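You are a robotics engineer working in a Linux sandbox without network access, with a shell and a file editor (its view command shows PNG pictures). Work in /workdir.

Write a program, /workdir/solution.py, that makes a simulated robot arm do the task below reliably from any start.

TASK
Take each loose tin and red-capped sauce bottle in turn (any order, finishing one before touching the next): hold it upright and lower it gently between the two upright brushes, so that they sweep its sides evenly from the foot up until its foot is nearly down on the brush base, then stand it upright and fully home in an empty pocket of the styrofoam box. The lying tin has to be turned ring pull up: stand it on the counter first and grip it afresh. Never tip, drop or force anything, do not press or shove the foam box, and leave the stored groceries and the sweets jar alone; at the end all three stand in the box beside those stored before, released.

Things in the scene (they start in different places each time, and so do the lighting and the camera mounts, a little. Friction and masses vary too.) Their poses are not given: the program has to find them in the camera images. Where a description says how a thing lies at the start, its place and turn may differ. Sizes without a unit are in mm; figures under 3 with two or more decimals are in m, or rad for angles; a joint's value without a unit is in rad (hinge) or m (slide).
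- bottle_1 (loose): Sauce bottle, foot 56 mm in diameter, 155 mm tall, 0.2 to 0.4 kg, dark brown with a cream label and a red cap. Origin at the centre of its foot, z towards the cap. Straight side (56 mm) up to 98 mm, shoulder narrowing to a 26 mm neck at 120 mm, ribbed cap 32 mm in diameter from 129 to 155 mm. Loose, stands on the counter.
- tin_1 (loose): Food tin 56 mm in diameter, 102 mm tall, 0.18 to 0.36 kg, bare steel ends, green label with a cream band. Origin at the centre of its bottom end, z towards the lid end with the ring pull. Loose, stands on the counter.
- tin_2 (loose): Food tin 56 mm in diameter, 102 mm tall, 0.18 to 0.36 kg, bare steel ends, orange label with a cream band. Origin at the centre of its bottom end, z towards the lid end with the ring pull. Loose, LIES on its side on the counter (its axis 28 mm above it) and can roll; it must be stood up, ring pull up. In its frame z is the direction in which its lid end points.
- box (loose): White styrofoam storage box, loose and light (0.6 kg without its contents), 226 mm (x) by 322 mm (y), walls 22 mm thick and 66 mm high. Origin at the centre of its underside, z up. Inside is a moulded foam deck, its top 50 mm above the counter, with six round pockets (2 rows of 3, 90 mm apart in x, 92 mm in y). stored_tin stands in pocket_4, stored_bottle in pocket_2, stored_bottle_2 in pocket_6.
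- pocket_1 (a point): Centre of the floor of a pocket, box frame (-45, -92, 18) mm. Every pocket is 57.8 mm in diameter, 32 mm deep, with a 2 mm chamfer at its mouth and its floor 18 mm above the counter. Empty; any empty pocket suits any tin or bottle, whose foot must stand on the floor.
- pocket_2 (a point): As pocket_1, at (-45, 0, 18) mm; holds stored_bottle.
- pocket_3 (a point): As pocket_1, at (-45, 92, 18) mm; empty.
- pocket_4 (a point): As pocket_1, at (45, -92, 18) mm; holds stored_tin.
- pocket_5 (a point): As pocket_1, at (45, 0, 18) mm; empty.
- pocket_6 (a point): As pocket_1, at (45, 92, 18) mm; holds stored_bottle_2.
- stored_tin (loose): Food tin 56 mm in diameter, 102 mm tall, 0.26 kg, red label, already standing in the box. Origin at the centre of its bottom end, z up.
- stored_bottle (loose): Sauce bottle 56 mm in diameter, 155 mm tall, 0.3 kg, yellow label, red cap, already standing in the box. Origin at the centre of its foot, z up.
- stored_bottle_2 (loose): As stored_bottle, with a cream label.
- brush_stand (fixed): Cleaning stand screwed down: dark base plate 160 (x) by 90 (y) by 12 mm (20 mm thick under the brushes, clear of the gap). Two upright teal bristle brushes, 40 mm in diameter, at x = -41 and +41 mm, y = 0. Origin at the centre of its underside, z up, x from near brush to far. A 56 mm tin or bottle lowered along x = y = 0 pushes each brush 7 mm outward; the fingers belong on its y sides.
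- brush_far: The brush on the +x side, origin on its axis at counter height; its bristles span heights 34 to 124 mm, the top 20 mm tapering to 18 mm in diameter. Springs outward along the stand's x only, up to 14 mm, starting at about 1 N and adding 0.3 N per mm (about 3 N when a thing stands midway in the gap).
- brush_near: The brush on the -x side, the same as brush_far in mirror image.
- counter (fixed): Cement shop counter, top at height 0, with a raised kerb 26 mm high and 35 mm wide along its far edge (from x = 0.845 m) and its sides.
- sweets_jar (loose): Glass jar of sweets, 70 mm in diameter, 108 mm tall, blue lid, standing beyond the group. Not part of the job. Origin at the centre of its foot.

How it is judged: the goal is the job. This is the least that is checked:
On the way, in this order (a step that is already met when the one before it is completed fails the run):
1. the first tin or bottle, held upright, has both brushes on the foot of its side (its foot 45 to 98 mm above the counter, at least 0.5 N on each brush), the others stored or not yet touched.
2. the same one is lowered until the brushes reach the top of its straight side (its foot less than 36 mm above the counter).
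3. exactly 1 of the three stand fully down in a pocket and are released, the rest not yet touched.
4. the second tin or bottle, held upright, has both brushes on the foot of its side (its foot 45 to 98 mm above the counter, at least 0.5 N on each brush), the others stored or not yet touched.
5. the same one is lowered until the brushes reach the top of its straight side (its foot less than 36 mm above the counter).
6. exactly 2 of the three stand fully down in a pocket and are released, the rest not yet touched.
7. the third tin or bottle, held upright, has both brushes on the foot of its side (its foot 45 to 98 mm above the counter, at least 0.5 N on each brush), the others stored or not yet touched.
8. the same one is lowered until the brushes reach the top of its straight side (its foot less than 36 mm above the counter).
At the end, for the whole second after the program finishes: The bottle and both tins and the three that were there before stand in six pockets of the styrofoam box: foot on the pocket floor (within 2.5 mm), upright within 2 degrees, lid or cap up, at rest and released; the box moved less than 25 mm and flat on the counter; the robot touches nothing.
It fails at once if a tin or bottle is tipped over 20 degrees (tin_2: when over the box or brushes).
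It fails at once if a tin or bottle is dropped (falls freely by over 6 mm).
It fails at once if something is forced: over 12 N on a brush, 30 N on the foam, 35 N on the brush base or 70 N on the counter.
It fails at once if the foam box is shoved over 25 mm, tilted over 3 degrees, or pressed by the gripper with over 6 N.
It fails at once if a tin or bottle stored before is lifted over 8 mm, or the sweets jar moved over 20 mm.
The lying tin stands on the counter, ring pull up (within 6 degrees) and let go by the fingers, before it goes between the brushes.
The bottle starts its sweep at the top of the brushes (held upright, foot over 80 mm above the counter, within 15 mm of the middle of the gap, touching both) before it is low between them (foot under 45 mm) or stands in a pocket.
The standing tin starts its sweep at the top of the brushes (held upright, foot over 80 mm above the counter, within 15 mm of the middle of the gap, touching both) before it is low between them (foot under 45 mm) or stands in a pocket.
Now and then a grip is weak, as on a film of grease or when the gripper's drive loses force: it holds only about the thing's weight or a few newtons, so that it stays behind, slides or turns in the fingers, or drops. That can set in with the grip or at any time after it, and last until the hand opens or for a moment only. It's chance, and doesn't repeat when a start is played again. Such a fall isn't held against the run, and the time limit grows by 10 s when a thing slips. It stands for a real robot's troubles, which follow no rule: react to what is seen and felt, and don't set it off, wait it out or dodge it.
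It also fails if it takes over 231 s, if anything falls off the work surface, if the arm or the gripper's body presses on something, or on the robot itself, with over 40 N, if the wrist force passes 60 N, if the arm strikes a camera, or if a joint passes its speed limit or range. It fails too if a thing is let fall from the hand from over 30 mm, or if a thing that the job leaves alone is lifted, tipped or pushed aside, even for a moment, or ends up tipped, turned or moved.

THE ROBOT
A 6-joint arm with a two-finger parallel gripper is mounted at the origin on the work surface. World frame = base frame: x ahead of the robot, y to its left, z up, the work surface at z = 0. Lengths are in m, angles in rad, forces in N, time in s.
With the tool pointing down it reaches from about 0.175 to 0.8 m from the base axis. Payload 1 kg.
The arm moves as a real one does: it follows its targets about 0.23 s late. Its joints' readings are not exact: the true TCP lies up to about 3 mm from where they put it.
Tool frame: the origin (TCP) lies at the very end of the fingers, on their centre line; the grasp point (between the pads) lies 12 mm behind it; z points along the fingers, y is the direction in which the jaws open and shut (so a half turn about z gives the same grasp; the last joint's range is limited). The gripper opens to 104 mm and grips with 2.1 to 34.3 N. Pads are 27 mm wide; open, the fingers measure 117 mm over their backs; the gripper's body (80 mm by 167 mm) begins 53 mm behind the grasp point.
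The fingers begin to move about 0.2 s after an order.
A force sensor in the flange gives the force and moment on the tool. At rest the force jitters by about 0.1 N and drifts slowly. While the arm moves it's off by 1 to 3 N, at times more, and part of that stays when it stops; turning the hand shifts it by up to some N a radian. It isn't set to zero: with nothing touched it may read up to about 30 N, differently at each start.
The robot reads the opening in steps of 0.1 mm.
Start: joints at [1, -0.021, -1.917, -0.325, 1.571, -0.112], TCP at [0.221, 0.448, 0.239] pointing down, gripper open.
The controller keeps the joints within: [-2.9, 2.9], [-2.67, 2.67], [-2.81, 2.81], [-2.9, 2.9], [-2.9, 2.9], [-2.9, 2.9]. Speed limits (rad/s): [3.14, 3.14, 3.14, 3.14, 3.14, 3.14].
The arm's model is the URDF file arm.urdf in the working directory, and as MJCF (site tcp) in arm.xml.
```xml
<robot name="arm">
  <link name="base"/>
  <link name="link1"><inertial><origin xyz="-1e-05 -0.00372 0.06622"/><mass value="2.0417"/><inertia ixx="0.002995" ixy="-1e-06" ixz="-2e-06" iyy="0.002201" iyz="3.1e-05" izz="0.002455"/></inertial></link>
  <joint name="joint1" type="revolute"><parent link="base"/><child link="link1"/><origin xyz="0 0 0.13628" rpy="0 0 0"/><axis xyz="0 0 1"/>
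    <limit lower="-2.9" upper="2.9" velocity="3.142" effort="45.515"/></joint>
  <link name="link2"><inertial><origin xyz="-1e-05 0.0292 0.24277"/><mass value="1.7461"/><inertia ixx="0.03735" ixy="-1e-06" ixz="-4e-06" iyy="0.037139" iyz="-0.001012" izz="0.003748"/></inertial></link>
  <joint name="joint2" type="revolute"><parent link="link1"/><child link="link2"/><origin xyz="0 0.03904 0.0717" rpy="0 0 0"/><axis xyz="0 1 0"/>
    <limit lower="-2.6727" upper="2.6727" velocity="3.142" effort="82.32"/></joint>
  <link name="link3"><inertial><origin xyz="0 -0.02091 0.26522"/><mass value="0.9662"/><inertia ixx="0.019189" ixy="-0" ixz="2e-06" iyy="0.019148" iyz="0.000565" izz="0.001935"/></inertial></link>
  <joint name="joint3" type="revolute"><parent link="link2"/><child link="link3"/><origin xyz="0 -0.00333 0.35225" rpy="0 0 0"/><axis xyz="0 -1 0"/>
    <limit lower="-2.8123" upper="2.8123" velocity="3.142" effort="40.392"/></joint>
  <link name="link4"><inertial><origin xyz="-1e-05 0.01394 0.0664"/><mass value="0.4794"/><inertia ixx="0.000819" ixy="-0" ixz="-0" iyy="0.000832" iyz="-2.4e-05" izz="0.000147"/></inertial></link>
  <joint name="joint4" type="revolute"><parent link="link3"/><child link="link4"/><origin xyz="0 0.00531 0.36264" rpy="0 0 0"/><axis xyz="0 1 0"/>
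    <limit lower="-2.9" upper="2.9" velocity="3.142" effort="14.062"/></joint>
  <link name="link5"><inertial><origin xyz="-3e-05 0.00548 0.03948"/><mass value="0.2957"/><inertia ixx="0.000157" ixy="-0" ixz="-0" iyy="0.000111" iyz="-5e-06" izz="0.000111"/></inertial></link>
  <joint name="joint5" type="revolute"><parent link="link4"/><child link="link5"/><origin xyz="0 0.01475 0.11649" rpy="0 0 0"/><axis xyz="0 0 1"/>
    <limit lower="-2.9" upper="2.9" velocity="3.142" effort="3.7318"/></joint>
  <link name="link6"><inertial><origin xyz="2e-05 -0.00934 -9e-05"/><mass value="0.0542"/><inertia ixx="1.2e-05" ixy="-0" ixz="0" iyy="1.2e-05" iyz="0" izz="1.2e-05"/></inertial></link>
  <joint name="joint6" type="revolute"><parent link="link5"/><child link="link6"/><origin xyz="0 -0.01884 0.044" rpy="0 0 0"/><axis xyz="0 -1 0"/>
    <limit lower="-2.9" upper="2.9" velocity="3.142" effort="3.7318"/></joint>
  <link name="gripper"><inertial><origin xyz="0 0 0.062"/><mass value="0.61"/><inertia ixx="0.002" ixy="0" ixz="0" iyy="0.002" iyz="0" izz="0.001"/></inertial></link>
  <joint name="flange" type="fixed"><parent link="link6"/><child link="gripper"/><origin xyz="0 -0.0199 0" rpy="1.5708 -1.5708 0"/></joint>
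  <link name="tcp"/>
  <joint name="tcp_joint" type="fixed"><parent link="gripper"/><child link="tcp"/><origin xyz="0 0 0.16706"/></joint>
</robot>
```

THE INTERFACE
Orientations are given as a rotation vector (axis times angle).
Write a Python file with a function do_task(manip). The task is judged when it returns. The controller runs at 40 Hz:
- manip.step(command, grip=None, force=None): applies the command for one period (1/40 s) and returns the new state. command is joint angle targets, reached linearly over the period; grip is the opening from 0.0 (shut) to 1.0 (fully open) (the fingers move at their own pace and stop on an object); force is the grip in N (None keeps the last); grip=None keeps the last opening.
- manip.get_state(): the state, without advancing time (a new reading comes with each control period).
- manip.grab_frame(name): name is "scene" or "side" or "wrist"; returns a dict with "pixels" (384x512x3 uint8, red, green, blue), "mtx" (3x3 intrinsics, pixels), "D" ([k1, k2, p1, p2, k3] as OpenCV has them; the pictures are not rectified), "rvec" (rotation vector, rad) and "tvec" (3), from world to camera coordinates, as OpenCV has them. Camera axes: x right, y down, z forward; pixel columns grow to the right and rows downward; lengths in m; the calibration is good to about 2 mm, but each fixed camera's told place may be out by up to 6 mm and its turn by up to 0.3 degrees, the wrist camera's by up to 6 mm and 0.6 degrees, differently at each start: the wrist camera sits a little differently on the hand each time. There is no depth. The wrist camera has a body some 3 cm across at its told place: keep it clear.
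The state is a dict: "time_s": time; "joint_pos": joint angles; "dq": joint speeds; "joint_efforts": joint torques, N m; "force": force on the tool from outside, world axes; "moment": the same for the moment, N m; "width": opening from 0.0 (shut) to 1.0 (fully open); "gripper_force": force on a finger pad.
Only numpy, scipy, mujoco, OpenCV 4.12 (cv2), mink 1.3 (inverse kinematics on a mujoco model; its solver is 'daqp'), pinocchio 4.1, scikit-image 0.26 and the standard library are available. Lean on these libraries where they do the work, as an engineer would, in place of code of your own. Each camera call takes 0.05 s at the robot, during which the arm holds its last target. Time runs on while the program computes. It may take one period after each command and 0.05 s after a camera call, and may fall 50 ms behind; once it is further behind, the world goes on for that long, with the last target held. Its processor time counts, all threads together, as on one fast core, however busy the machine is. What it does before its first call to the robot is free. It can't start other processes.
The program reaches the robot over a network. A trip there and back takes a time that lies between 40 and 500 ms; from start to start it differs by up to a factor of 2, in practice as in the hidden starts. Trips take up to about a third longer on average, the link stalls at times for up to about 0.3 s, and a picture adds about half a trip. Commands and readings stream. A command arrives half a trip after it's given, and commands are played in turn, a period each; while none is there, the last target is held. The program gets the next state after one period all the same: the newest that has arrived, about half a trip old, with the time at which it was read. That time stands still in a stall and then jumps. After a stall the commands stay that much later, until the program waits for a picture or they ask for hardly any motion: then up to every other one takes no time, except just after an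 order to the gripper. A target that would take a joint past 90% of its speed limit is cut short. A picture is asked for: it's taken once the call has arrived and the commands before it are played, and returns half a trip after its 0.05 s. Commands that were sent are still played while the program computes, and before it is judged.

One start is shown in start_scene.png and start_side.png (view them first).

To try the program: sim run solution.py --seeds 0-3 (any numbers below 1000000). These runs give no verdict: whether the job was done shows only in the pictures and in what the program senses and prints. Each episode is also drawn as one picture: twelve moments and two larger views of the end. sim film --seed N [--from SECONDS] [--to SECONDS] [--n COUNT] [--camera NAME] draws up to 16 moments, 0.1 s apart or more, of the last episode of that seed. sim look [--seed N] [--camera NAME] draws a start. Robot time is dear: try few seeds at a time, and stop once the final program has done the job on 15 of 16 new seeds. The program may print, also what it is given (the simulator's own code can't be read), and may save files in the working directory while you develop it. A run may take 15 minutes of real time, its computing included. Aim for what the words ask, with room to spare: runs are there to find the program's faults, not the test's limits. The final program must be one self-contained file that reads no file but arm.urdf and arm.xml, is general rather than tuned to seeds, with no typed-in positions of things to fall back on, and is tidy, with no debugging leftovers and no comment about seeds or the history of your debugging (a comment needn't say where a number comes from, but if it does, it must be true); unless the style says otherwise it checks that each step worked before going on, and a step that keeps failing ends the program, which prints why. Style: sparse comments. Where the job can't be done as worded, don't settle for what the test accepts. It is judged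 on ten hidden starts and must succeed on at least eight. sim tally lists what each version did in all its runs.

View /workdir/start_scene.png

View /workdir/start_side.png

```bash
cd /workdir; ls -la; cat arm.xml; sim --help; sim run --help; sim look --help; sim film --help; nproc; python -V
```

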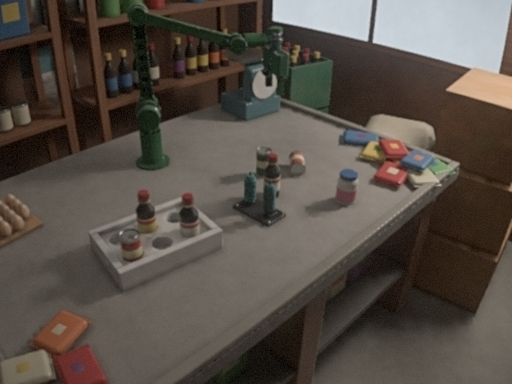

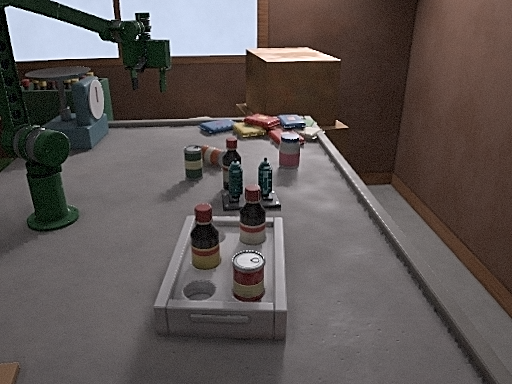

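```text
total 608
drwxr-xr-x  3 agent agent   4096 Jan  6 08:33 .
drwxr-xr-x 23 root  root    4096 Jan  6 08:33 ..
-rw-r--r--  1 agent agent   3043 Jan  1  1970 arm.urdf
-rw-r--r--  1 agent agent   2084 Jan  1  1970 arm.xml
drwxr-xr-x  2 agent agent   4096 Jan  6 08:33 pics
-rw-r--r--  1 agent agent 274894 Jan  1  1970 start_scene.png
-rw-r--r--  1 agent agent 319612 Jan  1  1970 start_side.png
<mujoco model="arm">
  <compiler angle="radian" eulerseq="XYZ"/>
  <worldbody>
    <body name="link1" pos="0 0 0.13628" euler="0 0 0">
      <joint name="joint1" axis="0 0 1" range="-2.9 2.9" armature="0.184"/>
      <inertial pos="-1e-05 -0.00372 0.06622" mass="2.0417" fullinertia="0.002995 0.002201 0.002455 -1e-06 -2e-06 3.1e-05"/>
      <body name="link2" pos="0 0.03904 0.0717" euler="0 0 0">
        <joint name="joint2" axis="0 1 0" range="-2.6727 2.6727" armature="0.3"/>
        <inertial pos="-1e-05 0.0292 0.24277" mass="1.7461" fullinertia="0.03735 0.037139 0.003748 -1e-06 -4e-06 -0.001012"/>
        <body name="link3" pos="0 -0.00333 0.35225" euler="0 0 0">
          <joint name="joint3" axis="0 -1 0" range="-2.8123 2.8123" armature="0.105"/>
          <inertial pos="0 -0.02091 0.26522" mass="0.9662" fullinertia="0.019189 0.019148 0.001935 -0 2e-06 0.000565"/>
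          <body name="link4" pos="0 0.00531 0.36264" euler="0 0 0">
            <joint name="joint4" axis="0 1 0" range="-2.9 2.9" armature="0.0207"/>
            <inertial pos="-1e-05 0.01394 0.0664" mass="0.4794" fullinertia="0.000819 0.000832 0.000147 -0 -0 -2.4e-05"/>
            <body name="link5" pos="0 0.01475 0.11649" euler="0 0 0">
              <joint name="joint5" axis="0 0 1" range="-2.9 2.9" armature="0.00583"/>
              <inertial pos="-3e-05 0.00548 0.03948" mass="0.2957" fullinertia="0.000157 0.000111 0.000111 -0 -0 -5e-06"/>
              <body name="link6" pos="0 -0.01884 0.044" euler="0 0 0">
                <joint name="joint6" axis="0 -1 0" range="-2.9 2.9" armature="0.00248"/>
                <inertial pos="2e-05 -0.00934 -9e-05" mass="0.0542" fullinertia="1.2e-05 1.2e-05 1.2e-05 -0 0 0"/>
                <body name="gripper" pos="0 -0.0199 0" euler="1.5708 -1.5708 0">
                  <inertial pos="0 0 0.062" mass="0.61" diaginertia="0.002 0.002 0.001"/>
                  <site name="tcp" pos="0 0 0.16706"/>
                </body>
              </body>
            </body>
          </body>
        </body>
      </body>
    </body>
  </worldbody>
</mujoco>usage: sim [-h] {run,look,film,tally} ...

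positional arguments:
  {run,look,film,tally}

options:
  -h, --help            show this help message and exit
usage: sim run [-h] [--seeds SEEDS] [--film] program

positional arguments:
  program

options:
  -h, --help     show this help message and exit
  --seeds SEEDS
  --film
usage: sim look [-h] [--seed SEED] [--camera CAMERA]

options:
  -h, --help       show this help message and exit
  --seed SEED
  --camera CAMERA
usage: sim film [-h] [--seed SEED] [--from START] [--to STOP] [--n N]
                [--camera CAMERA]

options:
  -h, --help       show this help message and exit
  --seed SEED
  --from START
  --to STOP
  --n N
  --camera CAMERA
4
Python 3.13.15
```

```bash
cd /workdir; cat arm.urdf | tail -12; for s in 0 1 2 3; do sim look --seed $s; done; sim look --seed 0 --camera wrist; ls pics; sim tally
```

```text
    <limit lower="-2.9" upper="2.9" velocity="3.142" effort="14.062"/></joint>
  <link name="link5"><inertial><origin xyz="-3e-05 0.00548 0.03948"/><mass value="0.2957"/><inertia ixx="0.000157" ixy="-0" ixz="-0" iyy="0.000111" iyz="-5e-06" izz="0.000111"/></inertial></link>
  <joint name="joint5" type="revolute"><parent link="link4"/><child link="link5"/><origin xyz="0 0.01475 0.11649" rpy="0 0 0"/><axis xyz="0 0 1"/>
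    <limit lower="-2.9" upper="2.9" velocity="3.142" effort="3.7318"/></joint>
  <link name="link6"><inertial><origin xyz="2e-05 -0.00934 -9e-05"/><mass value="0.0542"/><inertia ixx="1.2e-05" ixy="-0" ixz="0" iyy="1.2e-05" iyz="0" izz="1.2e-05"/></inertial></link>
  <joint name="joint6" type="revolute"><parent link="link5"/><child link="link6"/><origin xyz="0 -0.01884 0.044" rpy="0 0 0"/><axis xyz="0 -1 0"/>
    <limit lower="-2.9" upper="2.9" velocity="3.142" effort="3.7318"/></joint>
  <link name="gripper"><inertial><origin xyz="0 0 0.062"/><mass value="0.61"/><inertia ixx="0.002" ixy="0" ixz="0" iyy="0.002" iyz="0" izz="0.001"/></inertial></link>
  <joint name="flange" type="fixed"><parent link="link6"/><child link="gripper"/><origin xyz="0 -0.0199 0" rpy="1.5708 -1.5708 0"/></joint>
  <link name="tcp"/>
  <joint name="tcp_joint" type="fixed"><parent link="gripper"/><child link="tcp"/><origin xyz="0 0 0.16706"/></joint>
</robot>picture: /workdir/pics/look_1.png
picture: /workdir/pics/look_2.png
picture: /workdir/pics/look_3.png
picture: /workdir/pics/look_4.png
picture: /workdir/pics/look_5.png
look_1.png
look_2.png
look_3.png
look_4.png
look_5.png
no runs yet
```

View /workdir/pics/look_1.png

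View /workdir/pics/look_2.png

View /workdir/pics/look_3.png

View /workdir/pics/look_5.png

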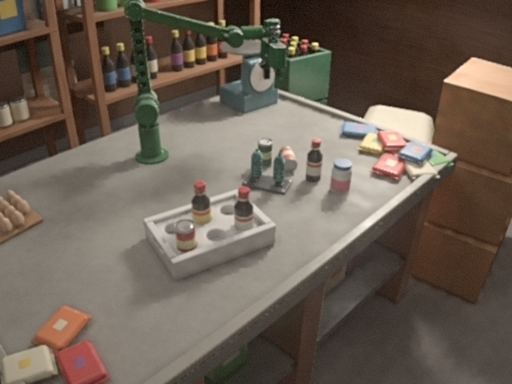

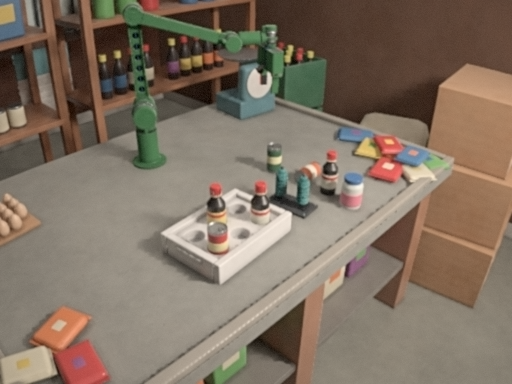

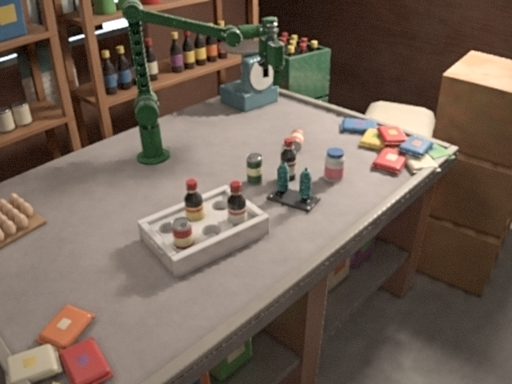

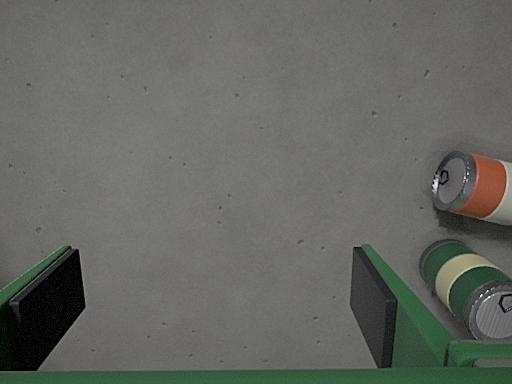

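```bash
cd /workdir; mkdir -p dev data; cat > dev/probe0.py <<'E'
import numpy as np, mujoco, cv2, pickle, time
from scipy.spatial.transform import Rotation as R
np.set_printoptions(precision=4,suppress=True)
def do_task(manip):
    m=mujoco.MjModel.from_xml_path('arm.xml'); d=mujoco.MjData(m)
    s=manip.get_state(); print(s)
    d.qpos[:]=s['joint_pos']; mujoco.mj_kinematics(m,d)
    p=d.site_xpos[0].copy(); Rt=d.site_xmat[0].reshape(3,3).copy(); print(p,Rt)
    for n in ['scene','side','wrist']:
        f=manip.grab_frame(n); Rc=R.from_rotvec(f['rvec']).as_matrix(); c=-Rc.T@np.array(f['tvec'])
        print(n,f.keys(),f['mtx'],f['D'],c,Rc.T,manip.get_state()['time_s'])
    print(Rt.T@(c-p),Rt.T@Rc.T)
    q=np.array(s['joint_pos'])
    for i in range(50):
        s=manip.step(q+np.array([-.1*(i>5)*min(1,(i-5)/5),0,0,0,0,0]),0.5 if i>5 else 1.0)
        print(i,round(s['time_s'],3),np.array(s['joint_pos']),s['width'],np.array(s['force']),round(s['gripper_force'],2))
E
time sim run dev/probe0.py --seeds 0; ls . pics
```

```text
seed 0: ran (3.08 s)
  peaks (forces smoothed over 0.04 s; joint_speed as a share of its limit): {'wrist_N': 1.41, 'joint_speed': 0.15}
  printed:
    {'time_s': 0.0, 'joint_pos': array([ 1.0002, -0.0206, -1.9165, -0.3201,  1.5724, -0.1119]), 'dq': array([ 0.0006, -0.0006, -0.0012, -0.001 , -0.0004,  0.    ]), 'joint_efforts': array([  0.0329, -10.4335,  10.1723,  -1.8903,  -0.0115,   0.0161]), 'force': array([  3.3784,   6.2252, -10.4101]), 'moment': array([ 0.1461, -0.19  , -0.065 ]), 'gripper_force': 0.0, 'width': 1.0002699055330635}
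    [0.2206 0.4476 0.2377] [[ 0.4428  0.8966 -0.0041]
     [ 0.8966 -0.4428 -0.0034]
     [-0.0048 -0.0022 -1.    ]]
    scene dict_keys(['pixels', 'mtx', 'D', 'rvec', 'tvec']) [[461.6587   0.     248.5947]
     [  0.     461.6587 199.9512]
     [  0.       0.       1.    ]] [-0.1931  0.      0.      0.      0.    ] [ 1.3948 -0.8663  0.8644] [[ 0.7107  0.3898 -0.5857]
     [ 0.7035 -0.3909  0.5935]
     [ 0.0024 -0.8338 -0.552 ]] 0.1083
    side dict_keys(['pixels', 'mtx', 'D', 'rvec', 'tvec']) [[422.1323   0.     258.6093]
     [  0.     422.1323 194.9833]
     [  0.       0.       1.    ]] [-0.0967  0.      0.      0.      0.    ] [ 0.4379 -1.034   0.5254] [[ 0.9953 -0.0323  0.0913]
     [-0.0965 -0.4157  0.9044]
     [ 0.0088 -0.9089 -0.4168]] 0.2667
    wrist dict_keys(['pixels', 'mtx', 'D', 'rvec', 'tvec']) [[408.1423   0.     257.1765]
     [  0.     408.1423 195.1696]
     [  0.       0.       1.    ]] [-0.0045  0.      0.      0.      0.    ] [0.2675 0.5012 0.3835] [[ 0.8964 -0.4278 -0.1162]
     [-0.4432 -0.8667 -0.2289]
     [-0.0028  0.2567 -0.9665]] 0.4417
    [ 0.0681  0.018  -0.1462] [[-0.0005 -0.9677 -0.252 ]
     [ 1.     -0.0003 -0.0007]
     [ 0.0006 -0.252   0.9677]]
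    0 0.458 [ 1.0002 -0.0206 -1.9165 -0.3201  1.5724 -0.1118] 1.0002699055330635 [  3.4297   6.0061 -10.3077] 0.0
    1 0.492 [ 1.0002 -0.0206 -1.9165 -0.3201  1.5724 -0.1118] 1.0002699055330635 [  3.3094   6.302  -10.5209] 0.0
    2 0.508 [ 1.0002 -0.0206 -1.9165 -0.3201  1.5724 -0.1118] 1.0002699055330635 [  3.3474   6.2131 -10.582 ] 0.0
    3 0.533 [ 1.0002 -0.0206 -1.9165 -0.3201  1.5723 -0.1118] 1.0002699055330635 [  3.2567   6.3822 -10.3273] 0.0
    4 0.567 [ 1.0002 -0.0206 -1.9165 -0.3201  1.5724 -0.1119] 1.0002699055330635 [  3.3089   5.857  -10.498 ] 0.0
    5 0.583 [ 1.0002 -0.0206 -1.9165 -0.32    1.5724 -0.1118] 1.0002699055330635 [  3.3142   6.2994 -10.6167] 0.0
    6 0.608 [ 1.0002 -0.0206 -1.9165 -0.3201  1.5724 -0.1118] 1.0002699055330635 [  3.5308   6.2635 -10.1554] 0.0
    7 0.642 [ 1.0002 -0.0206 -1.9165 -0.32    1.5724 -0.1118] 1.0002699055330635 [  3.2673   6.1853 -10.2346] 0.0
    8 0.675 [ 1.0002 -0.0206 -1.9165 -0.32    1.5724 -0.1118] 1.0002699055330635 [  3.3691   6.2482 -10.2493] 0.0
    9 0.7 [ 1.0003 -0.0206 -1.9165 -0.3201  1.5724 -0.1118] 1.0002699055330635 [  3.1684   6.1189 -10.3588] 0.0
    10 0.708 [ 1.0002 -0.0206 -1.9165 -0.3201  1.5724 -0.1118] 1.0002699055330635 [  3.2676   6.0409 -10.3999] 0.0
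    11 0.717 [ 1.0002 -0.0206 -1.9165 -0.32    1.5724 -0.1118] 1.0002699055330635 [  3.3728   6.2567 -10.346 ] 0.0
    12 0.775 [ 1.0001 -0.0206 -1.9166 -0.3198  1.5725 -0.1119] 1.0002699055330635 [  2.726    6.4417 -10.4886] 0.0
    13 0.792 [ 0.9985 -0.0207 -1.9165 -0.3196  1.5756 -0.1126] 1.0002699055330635 [  0.3376   8.0263 -10.7255] 0.0
    14 0.825 [ 0.9912 -0.0207 -1.9165 -0.3197  1.5736 -0.1143] 1.0002699055330635 [  2.1501   6.4345 -10.27  ] 0.0
    15 0.842 [ 0.9864 -0.0207 -1.9165 -0.3196  1.5735 -0.1137] 1.0002699055330635 [  2.662    6.2339 -10.5029] 0.0
    16 0.858 [ 0.9812 -0.0207 -1.9165 -0.3196  1.5732 -0.1134] 1.0002699055330635 [  3.4898   5.2463 -10.5352] 0.0
    17 0.892 [ 0.9698 -0.0207 -1.9165 -0.3195  1.5732 -0.1135] 0.9897821476768844 [  2.7981   6.1708 -11.3784] 0.0
    18 0.908 [ 0.9639 -0.0207 -1.9165 -0.3194  1.5728 -0.1135] 0.9688066319645267 [  3.36     5.9031 -11.1641] 0.0
    19 0.942 [ 0.9518 -0.0207 -1.9165 -0.3192  1.5727 -0.1134] 0.9058800848274533 [  3.1608   5.3466 -10.9607] 0.0
    20 0.967 [ 0.9428 -0.0207 -1.9166 -0.3192  1.5728 -0.1134] 0.8495083863504916 [  2.9125   5.8058 -11.1903] 0.0
    21 0.992 [ 0.9339 -0.0207 -1.9165 -0.3192  1.5728 -0.1132] 0.7865818392134182 [  3.9075   6.7161 -10.907 ] 0.0
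    22 1.0 [ 0.9311 -0.0207 -1.9164 -0.3192  1.5722 -0.1131] 0.7656063235010603 [  4.6163   6.0885 -11.1951] 0.0
    23 1.042 [ 0.9218 -0.0207 -1.9164 -0.3194  1.5704 -0.1116] 0.6554848660111818 [ 4.1558  6.8416 -9.9566] 0.0
    24 1.058 [ 0.919  -0.0208 -1.9164 -0.3191  1.5721 -0.1115] 0.6122228648544438 [  3.5253   6.2813 -10.6511] 0.0
    25 1.092 [ 0.9143 -0.0207 -1.9164 -0.3192  1.5721 -0.1114] 0.5558511663774822 [  3.8255   6.1518 -10.4956] 0.0
    26 1.108 [ 0.9123 -0.0207 -1.9164 -0.3192  1.5704 -0.1114] 0.5388085598611915 [  4.2237   6.4847 -10.9177] 0.0
    27 1.125 [ 0.9105 -0.0207 -1.9164 -0.3192  1.5688 -0.1115] 0.5270098322729901 [  4.6851   5.7601 -10.6764] 0.0
    28 1.175 [ 0.9067 -0.0207 -1.9164 -0.3192  1.5702 -0.1114] 0.5099672257566994 [  4.1244   5.7701 -10.6575] 0.0
    29 1.192 [ 0.9058 -0.0207 -1.9164 -0.3192  1.5702 -0.1115] 0.5073452862926547 [  4.1313   6.1405 -10.5127] 0.0
    30 1.208 [ 0.9049 -0.0207 -1.9165 -0.3192  1.5703 -0.1114] 0.50472334682861 [  4.3864   6.4022 -10.689 ] 0.0
    31 1.242 [ 0.9037 -0.0207 -1.9164 -0.3192  1.5707 -0.1115] 0.5021014073645653 [  3.9926   6.3036 -10.623 ] 0.0
    32 1.267 [ 0.903  -0.0207 -1.9165 -0.3192  1.571  -0.1115] 0.5007904376325428 [  4.2953   6.2098 -10.6749] 0.0
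    33 1.292 [ 0.9024 -0.0207 -1.9165 -0.3192  1.5711 -0.1115] 0.5007904376325428 [  4.025    5.8477 -10.3288] 0.0
    34 1.317 [ 0.902  -0.0207 -1.9164 -0.3192  1.5712 -0.1115] 0.5007904376325428 [  3.8757   6.1174 -10.535 ] 0.0
    35 1.342 [ 0.9017 -0.0207 -1.9164 -0.3192  1.5713 -0.1114] 0.5007904376325428 [  4.1496   6.0726 -10.6078] 0.0
    36 1.375 [ 0.9014 -0.0207 -1.9164 -0.3192  1.5715 -0.1114] 0.5007904376325428 [  4.1626   6.1343 -10.4052] 0.0
    37 1.392 [ 0.9013 -0.0207 -1.9164 -0.3192  1.5716 -0.1114] 0.49947946790052056 [  3.6973   6.1589 -10.4626] 0.0
    38 1.417 [ 0.9011 -0.0207 -1.9164 -0.3192  1.5718 -0.1114] 0.49947946790052056 [  3.9843   6.3512 -10.4749] 0.0
    39 1.442 [ 0.901  -0.0207 -1.9164 -0.3193  1.5719 -0.1115] 0.49947946790052056 [  3.8899   6.1462 -10.6327] 0.0
    40 1.467 [ 0.9009 -0.0207 -1.9164 -0.3194  1.5722 -0.1114] 0.49947946790052056 [  4.0742   6.3645 -10.2961] 0.0
    41 1.492 [ 0.9008 -0.0208 -1.9164 -0.3195  1.5726 -0.1115] 0.49947946790052056 [  4.0857   6.169  -10.5346] 0.0
    42 1.508 [ 0.9008 -0.0207 -1.9164 -0.3195  1.5729 -0.1115] 0.49947946790052056 [  4.3446   6.3739 -10.565 ] 0.0
    43 1.55 [ 0.9007 -0.0208 -1.9164 -0.3196  1.5739 -0.1116] 0.49947946790052056 [  4.1141   6.1568 -10.4209] 0.0
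    44 1.575 [ 0.9006 -0.0207 -1.9164 -0.3197  1.5745 -0.1116] 0.49947946790052056 [  4.073    6.3673 -10.3544] 0.0
    45 1.592 [ 0.9006 -0.0207 -1.9164 -0.3197  1.575  -0.1116] 0.49947946790052056 [  4.0364   6.2954 -10.269 ] 0.0
    46 1.625 [ 0.9007 -0.0207 -1.9164 -0.3197  1.5747 -0.1117] 0.49947946790052056 [  4.0928   6.2189 -10.106 ] 0.0
    47 1.65 [ 0.9006 -0.0207 -1.9164 -0.3198  1.5747 -0.1117] 0.49947946790052056 [  4.2084   6.5741 -10.3907] 0.0
    48 1.667 [ 0.9006 -0.0207 -1.9164 -0.3198  1.5747 -0.1117] 0.49947946790052056 [  4.2954   6.3454 -10.5111] 0.0
    49 1.692 [ 0.9006 -0.0207 -1.9164 -0.3199  1.5744 -0.1118] 0.49947946790052056 [  4.1461   6.2254 -10.6965] 0.0
seed 0 drawn, picture: /workdir/pics/film_1_0.png
1 run
.:
arm.urdf
arm.xml
data
dev
pics
start_scene.png
start_side.png

pics:
film_1_0.png
look_1.png
look_2.png
look_3.png
look_4.png
look_5.png

real	0m4.395s
user	0m0.023s
sys	0m0.007s
```

```bash
cd /workdir; cat > dev/probe1.py <<'E'
import numpy as np, mujoco, cv2, pickle, time, mink, os
from scipy.spatial.transform import Rotation as R
np.set_printoptions(precision=4,suppress=True)
m=mujoco.MjModel.from_xml_path('arm.xml'); cfg=mink.Configuration(m)
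task=mink.FrameTask('tcp','site',1.,.3,lm_damping=1e-6)
def fk(q):
    cfg.update(np.array(q)); return cfg.get_transform_frame_to_world('tcp','site').as_matrix()
def ik(T,q):
    cfg.update(np.array(q)); task.set_target(mink.SE3.from_matrix(T))
    for i in range(50):
        v=mink.solve_ik(cfg,[task],1.,'daqp',1e-6); v*=min(1,.3/(abs(v).max()+1e-9)); cfg.integrate_inplace(v,1.)
        if abs(v).max()<1e-5: break
    return cfg.q.copy()
def pose(p,yaw,tilt=0):
    T=np.eye(4); T[:3,:3]=(R.from_euler('z',yaw)*R.from_euler('y',-tilt)*R.from_euler('x',np.pi)).as_matrix(); T[:3,3]=p; return T
def do_task(manip):
    s=manip.get_state(); q=np.array(s['joint_pos']); out=[]
    def snap(n):
        f=manip.grab_frame(n); s=manip.step(q); out.append((n,f,s,q.copy()))
        if n=='wrist':
            T=fk(s['joint_pos']); Rc=R.from_rotvec(f['rvec']).as_matrix(); c=-Rc.T@np.array(f['tvec'])
            print(round(s['time_s'],2),T[:3,:3].T@(c-T[:3,3]),R.from_matrix(T[:3,:3].T@Rc.T).as_rotvec(),s['joint_pos']-q,s['force'])
    for n in ['scene','side','wrist']: snap(n)
    for p,yaw,tilt in [((.42,.3,.36),0,.25),((.42,0,.36),0,.25),((.42,-.3,.36),0,.25),((.45,-.3,.22),0,.1),((.45,0,.2),0,.1),((.45,.22,.2),0,.1)]:
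        q1=ik(pose(p,yaw,tilt),q); n=int(max(30,abs(q1-q).max()*55)); q0=q
        for i in range(n):
            u=(i+1)/n; q=q0+(q1-q0)*(10*u**3-15*u**4+6*u**5); manip.step(q)
        for i in range(18): manip.step(q)
        snap('wrist')
    k=len([f for f in os.listdir('data') if f.startswith('p1_')])
    pickle.dump(out,open('data/p1_%d_%d.pkl'%(k,int(abs(out[0][2]['force'][0])*1000)),'wb'))
E
time sim run dev/probe1.py --seeds 0-5; ls data
```

```text
seed 0: ran (10.76 s)
  peaks (forces smoothed over 0.04 s; joint_speed as a share of its limit): {'wrist_N': 1.72, 'joint_speed': 0.41}
  printed:
    0.5 [ 0.0681  0.018  -0.1463] [-0.1993 -0.2001  1.5619] [ 0.0001 -0.     -0.      0.0004  0.      0.0001] [  3.3622   6.0626 -10.4663]
    2.04 [ 0.0679  0.0176 -0.1459] [-0.2001 -0.2011  1.5595] [ 0.0007  0.0003 -0.0004  0.      0.0005 -0.0006] [10.3782  0.2235 -8.7567]
    3.67 [ 0.0684  0.0177 -0.1464] [-0.1998 -0.1999  1.562 ] [ 0.001   0.0004  0.0007 -0.     -0.0008  0.0001] [10.0841  0.135  -8.4984]
    5.18 [ 0.0682  0.0174 -0.1461] [-0.1998 -0.2008  1.5624] [ 0.0013 -0.0009 -0.0008 -0.0001 -0.0003  0.0009] [10.1528 -0.0989 -8.4992]
    6.56 [ 0.0682  0.018  -0.1468] [-0.1991 -0.2     1.5618] [ 0.     -0.0007  0.0007  0.0005  0.0002  0.0001] [10.2031 -0.3814 -9.5964]
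    8.01 [ 0.0685  0.0186 -0.1461] [-0.1994 -0.2011  1.5614] [-0.0013  0.0007  0.0006  0.0001  0.0006 -0.0006] [10.4947 -0.3323 -9.4583]
    9.39 [ 0.0681  0.0186 -0.1462] [-0.1995 -0.2008  1.5614] [-0.0013 -0.0007 -0.0008  0.      0.0004 -0.001 ] [10.2399 -0.0289 -9.4108]
seed 1: ran (11.03 s)
  peaks (forces smoothed over 0.04 s; joint_speed as a share of its limit): {'wrist_N': 1.79, 'joint_speed': 0.41}
  printed:
    0.61 [ 0.0681  0.018  -0.1462] [-0.1995 -0.2004  1.5619] [-0.     -0.0001  0.      0.0005  0.0001 -0.    ] [ 0.8618 -6.0613 -3.0309]
    2.17 [ 0.0679  0.0176 -0.1458] [-0.2001 -0.2011  1.5598] [ 0.0007  0.0002 -0.0003  0.      0.0004 -0.0004] [-6.521  -6.1303 -3.5574]
    3.8 [ 0.0684  0.0176 -0.1464] [-0.1998 -0.2     1.562 ] [ 0.001   0.0004  0.0008 -0.0001 -0.0009  0.0002] [-6.0812 -5.9593 -3.9702]
    5.33 [ 0.0682  0.0174 -0.1461] [-0.1998 -0.2008  1.5623] [ 0.0014 -0.0009 -0.0008  0.     -0.0004  0.001 ] [-6.5435 -5.745  -3.4277]
    6.77 [ 0.0682  0.0179 -0.1468] [-0.1991 -0.2     1.5618] [-0.     -0.0007  0.0007  0.0004  0.0002  0.0001] [-5.6257 -6.512  -2.5344]
    8.22 [ 0.0684  0.0185 -0.1461] [-0.1993 -0.201   1.5615] [-0.0013  0.0009  0.0007  0.0002  0.0007 -0.0007] [-5.6211 -6.3393 -3.0495]
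    9.64 [ 0.0681  0.0186 -0.1462] [-0.1995 -0.2008  1.5614] [-0.0012 -0.0006 -0.0007  0.      0.0003 -0.0008] [-5.69   -6.7546 -2.9173]
seed 2: ran (11.18 s)
  peaks (forces smoothed over 0.04 s; joint_speed as a share of its limit): {'wrist_N': 1.72, 'joint_speed': 0.41}
  printed:
    0.67 [ 0.0681  0.018  -0.1462] [-0.1994 -0.2004  1.5619] [-0.0001 -0.0001  0.      0.0005  0.     -0.    ] [-0.0981 -2.1573 -9.1323]
    2.26 [ 0.0679  0.0175 -0.1458] [-0.2001 -0.2011  1.5593] [ 0.0006  0.0002 -0.0003  0.0001  0.0004 -0.0004] [-2.8228 -3.618  -9.0421]
    3.9 [ 0.0684  0.0175 -0.1464] [-0.2    -0.1998  1.5621] [ 0.0011  0.0004  0.0008 -0.0001 -0.0008  0.0002] [-2.4706 -3.4454 -8.6143]
    5.44 [ 0.0682  0.0172 -0.1461] [-0.1999 -0.2008  1.5625] [ 0.0015 -0.001  -0.0009 -0.     -0.0004  0.001 ] [-2.7889 -3.0597 -8.643 ]
    6.88 [ 0.0682  0.0179 -0.1469] [-0.199  -0.1999  1.5618] [ 0.     -0.0006  0.0006  0.0004  0.0001  0.0001] [-1.8859 -3.5195 -8.8468]
    8.35 [ 0.0685  0.0187 -0.1461] [-0.1993 -0.2012  1.5614] [-0.0014  0.0009  0.0007  0.0001  0.0006 -0.0007] [-2.254  -3.618  -8.8561]
    9.8 [ 0.0681  0.0187 -0.1462] [-0.1995 -0.2009  1.5613] [-0.0011 -0.0005 -0.0006 -0.      0.0003 -0.0007] [-2.2213 -3.8143 -8.7641]
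seed 3: ran (11.03 s)
  peaks (forces smoothed over 0.04 s; joint_speed as a share of its limit): {'wrist_N': 2.28, 'joint_speed': 0.41}
  printed:
    0.58 [ 0.0681  0.018  -0.1462] [-0.1995 -0.2004  1.5619] [-0.     -0.0001  0.0001  0.0005  0.      0.    ] [ 2.6896 -0.1043  0.6584]
    2.16 [ 0.0679  0.0176 -0.1458] [-0.2001 -0.2011  1.5596] [ 0.0006  0.0002 -0.0003  0.      0.0004 -0.0004] [ 3.1247 -1.8919  0.1023]
    3.77 [ 0.0684  0.0176 -0.1464] [-0.1999 -0.2     1.5621] [ 0.0012  0.0005  0.0008 -0.0001 -0.0009  0.0003] [ 3.2355 -1.6681  0.3698]
    5.33 [ 0.0682  0.0173 -0.1461] [-0.1999 -0.2007  1.5624] [ 0.0013 -0.0009 -0.0009 -0.     -0.0004  0.0009] [ 3.6939 -1.4679  0.3364]
    6.76 [ 0.0681  0.018  -0.1468] [-0.1991 -0.2     1.5619] [ 0.0001 -0.0007  0.0006  0.0004  0.0002  0.0001] [ 3.5539 -1.3283  0.7991]
    8.22 [ 0.0685  0.0188 -0.1461] [-0.1994 -0.2012  1.5613] [-0.0015  0.001   0.0009  0.0002  0.0007 -0.0009] [ 3.3043 -2.2147  0.0196]
    9.65 [ 0.0681  0.0187 -0.1461] [-0.1996 -0.2008  1.5613] [-0.0011 -0.0006 -0.0006 -0.      0.0003 -0.0008] [ 3.4414 -2.2239  0.0715]
seed 4: ran (10.91 s)
  peaks (forces smoothed over 0.04 s; joint_speed as a share of its limit): {'wrist_N': 1.68, 'joint_speed': 0.41}
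  printed:
    0.53 [ 0.0681  0.018  -0.1463] [-0.1992 -0.2001  1.5619] [-0.      0.      0.      0.0005 -0.      0.    ] [-7.7089 -0.7084 -2.2398]
    2.12 [ 0.0679  0.0175 -0.1458] [-0.2002 -0.2011  1.5595] [ 0.0006  0.0002 -0.0003  0.      0.0004 -0.0004] [-8.216   4.2784 -3.4103]
    3.74 [ 0.0683  0.0177 -0.1464] [-0.1997 -0.1999  1.562 ] [ 0.001   0.0004  0.0007 -0.0001 -0.0008  0.0002] [-7.5323  4.555  -3.2865]
    5.28 [ 0.0689  0.0151 -0.1459] [-0.2006 -0.2014  1.5634] [ 0.0035 -0.0024 -0.0021 -0.0001 -0.0013  0.004 ] [-7.9223  3.9859 -2.7991]
    6.68 [ 0.0682  0.018  -0.1469] [-0.199  -0.1999  1.5618] [ 0.     -0.0007  0.0006  0.0005  0.0002  0.0001] [-7.882   3.9153 -2.2542]
    8.12 [ 0.0685  0.0186 -0.1461] [-0.1994 -0.2011  1.5614] [-0.0015  0.001   0.0008  0.0001  0.0007 -0.0008] [-7.5091  4.1943 -2.8395]
    9.53 [ 0.0681  0.0186 -0.1462] [-0.1995 -0.2008  1.5613] [-0.0013 -0.0007 -0.0008  0.      0.0004 -0.0011] [-7.6008  3.5904 -2.3185]
seed 5: ran (11.07 s)
  peaks (forces smoothed over 0.04 s; joint_speed as a share of its limit): {'wrist_N': 1.72, 'joint_speed': 0.41}
  printed:
    0.69 [ 0.0681  0.018  -0.1463] [-0.1993 -0.2003  1.5619] [-0.     -0.0001  0.      0.0004 -0.0001  0.    ] [ 1.3797 -7.6554 -1.2114]
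    2.24 [ 0.0679  0.0176 -0.1459] [-0.2001 -0.201   1.5598] [ 0.0007  0.0003 -0.0004  0.      0.0005 -0.0005] [ 2.7816 -8.0921 -1.5004]
    3.92 [ 0.0684  0.0176 -0.1464] [-0.1998 -0.1998  1.5622] [ 0.0012  0.0005  0.0008 -0.     -0.0009  0.0002] [ 3.2189 -8.657  -1.0381]
    5.42 [ 0.0682  0.0174 -0.1461] [-0.1998 -0.2007  1.5623] [ 0.0014 -0.0009 -0.0009 -0.     -0.0004  0.001 ] [ 3.8577 -8.1115 -1.0752]
    6.8 [ 0.0681  0.018  -0.1468] [-0.1991 -0.2     1.5619] [ 0.0001 -0.0007  0.0007  0.0005  0.0002  0.0001] [ 4.4617 -8.677  -1.0681]
    8.29 [ 0.0685  0.0186 -0.1461] [-0.1993 -0.2012  1.5615] [-0.001   0.0005  0.0004  0.0001  0.0004 -0.0003] [ 4.4362 -8.2245 -1.2348]
    9.68 [ 0.0681  0.0184 -0.1461] [-0.1996 -0.2008  1.5615] [-0.0013 -0.0007 -0.0007  0.      0.0004 -0.001 ] [ 4.4747 -8.7007 -1.0441]
seed 0 drawn, picture: /workdir/pics/film_7_0.png
seed 1 drawn, picture: /workdir/pics/film_7_1.png
seed 2 drawn, picture: /workdir/pics/film_7_2.png
seed 3 drawn, picture: /workdir/pics/film_7_3.png
seed 4 drawn, picture: /workdir/pics/film_7_4.png
seed 5 drawn, picture: /workdir/pics/film_7_5.png
6 run
p1_0_3218.pkl
p1_1_289.pkl
p1_2_2855.pkl
p1_3_935.pkl
p1_4_1399.pkl
p1_5_7633.pkl

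real	0m26.888s
user	0m0.031s
sys	0m0.011s
```

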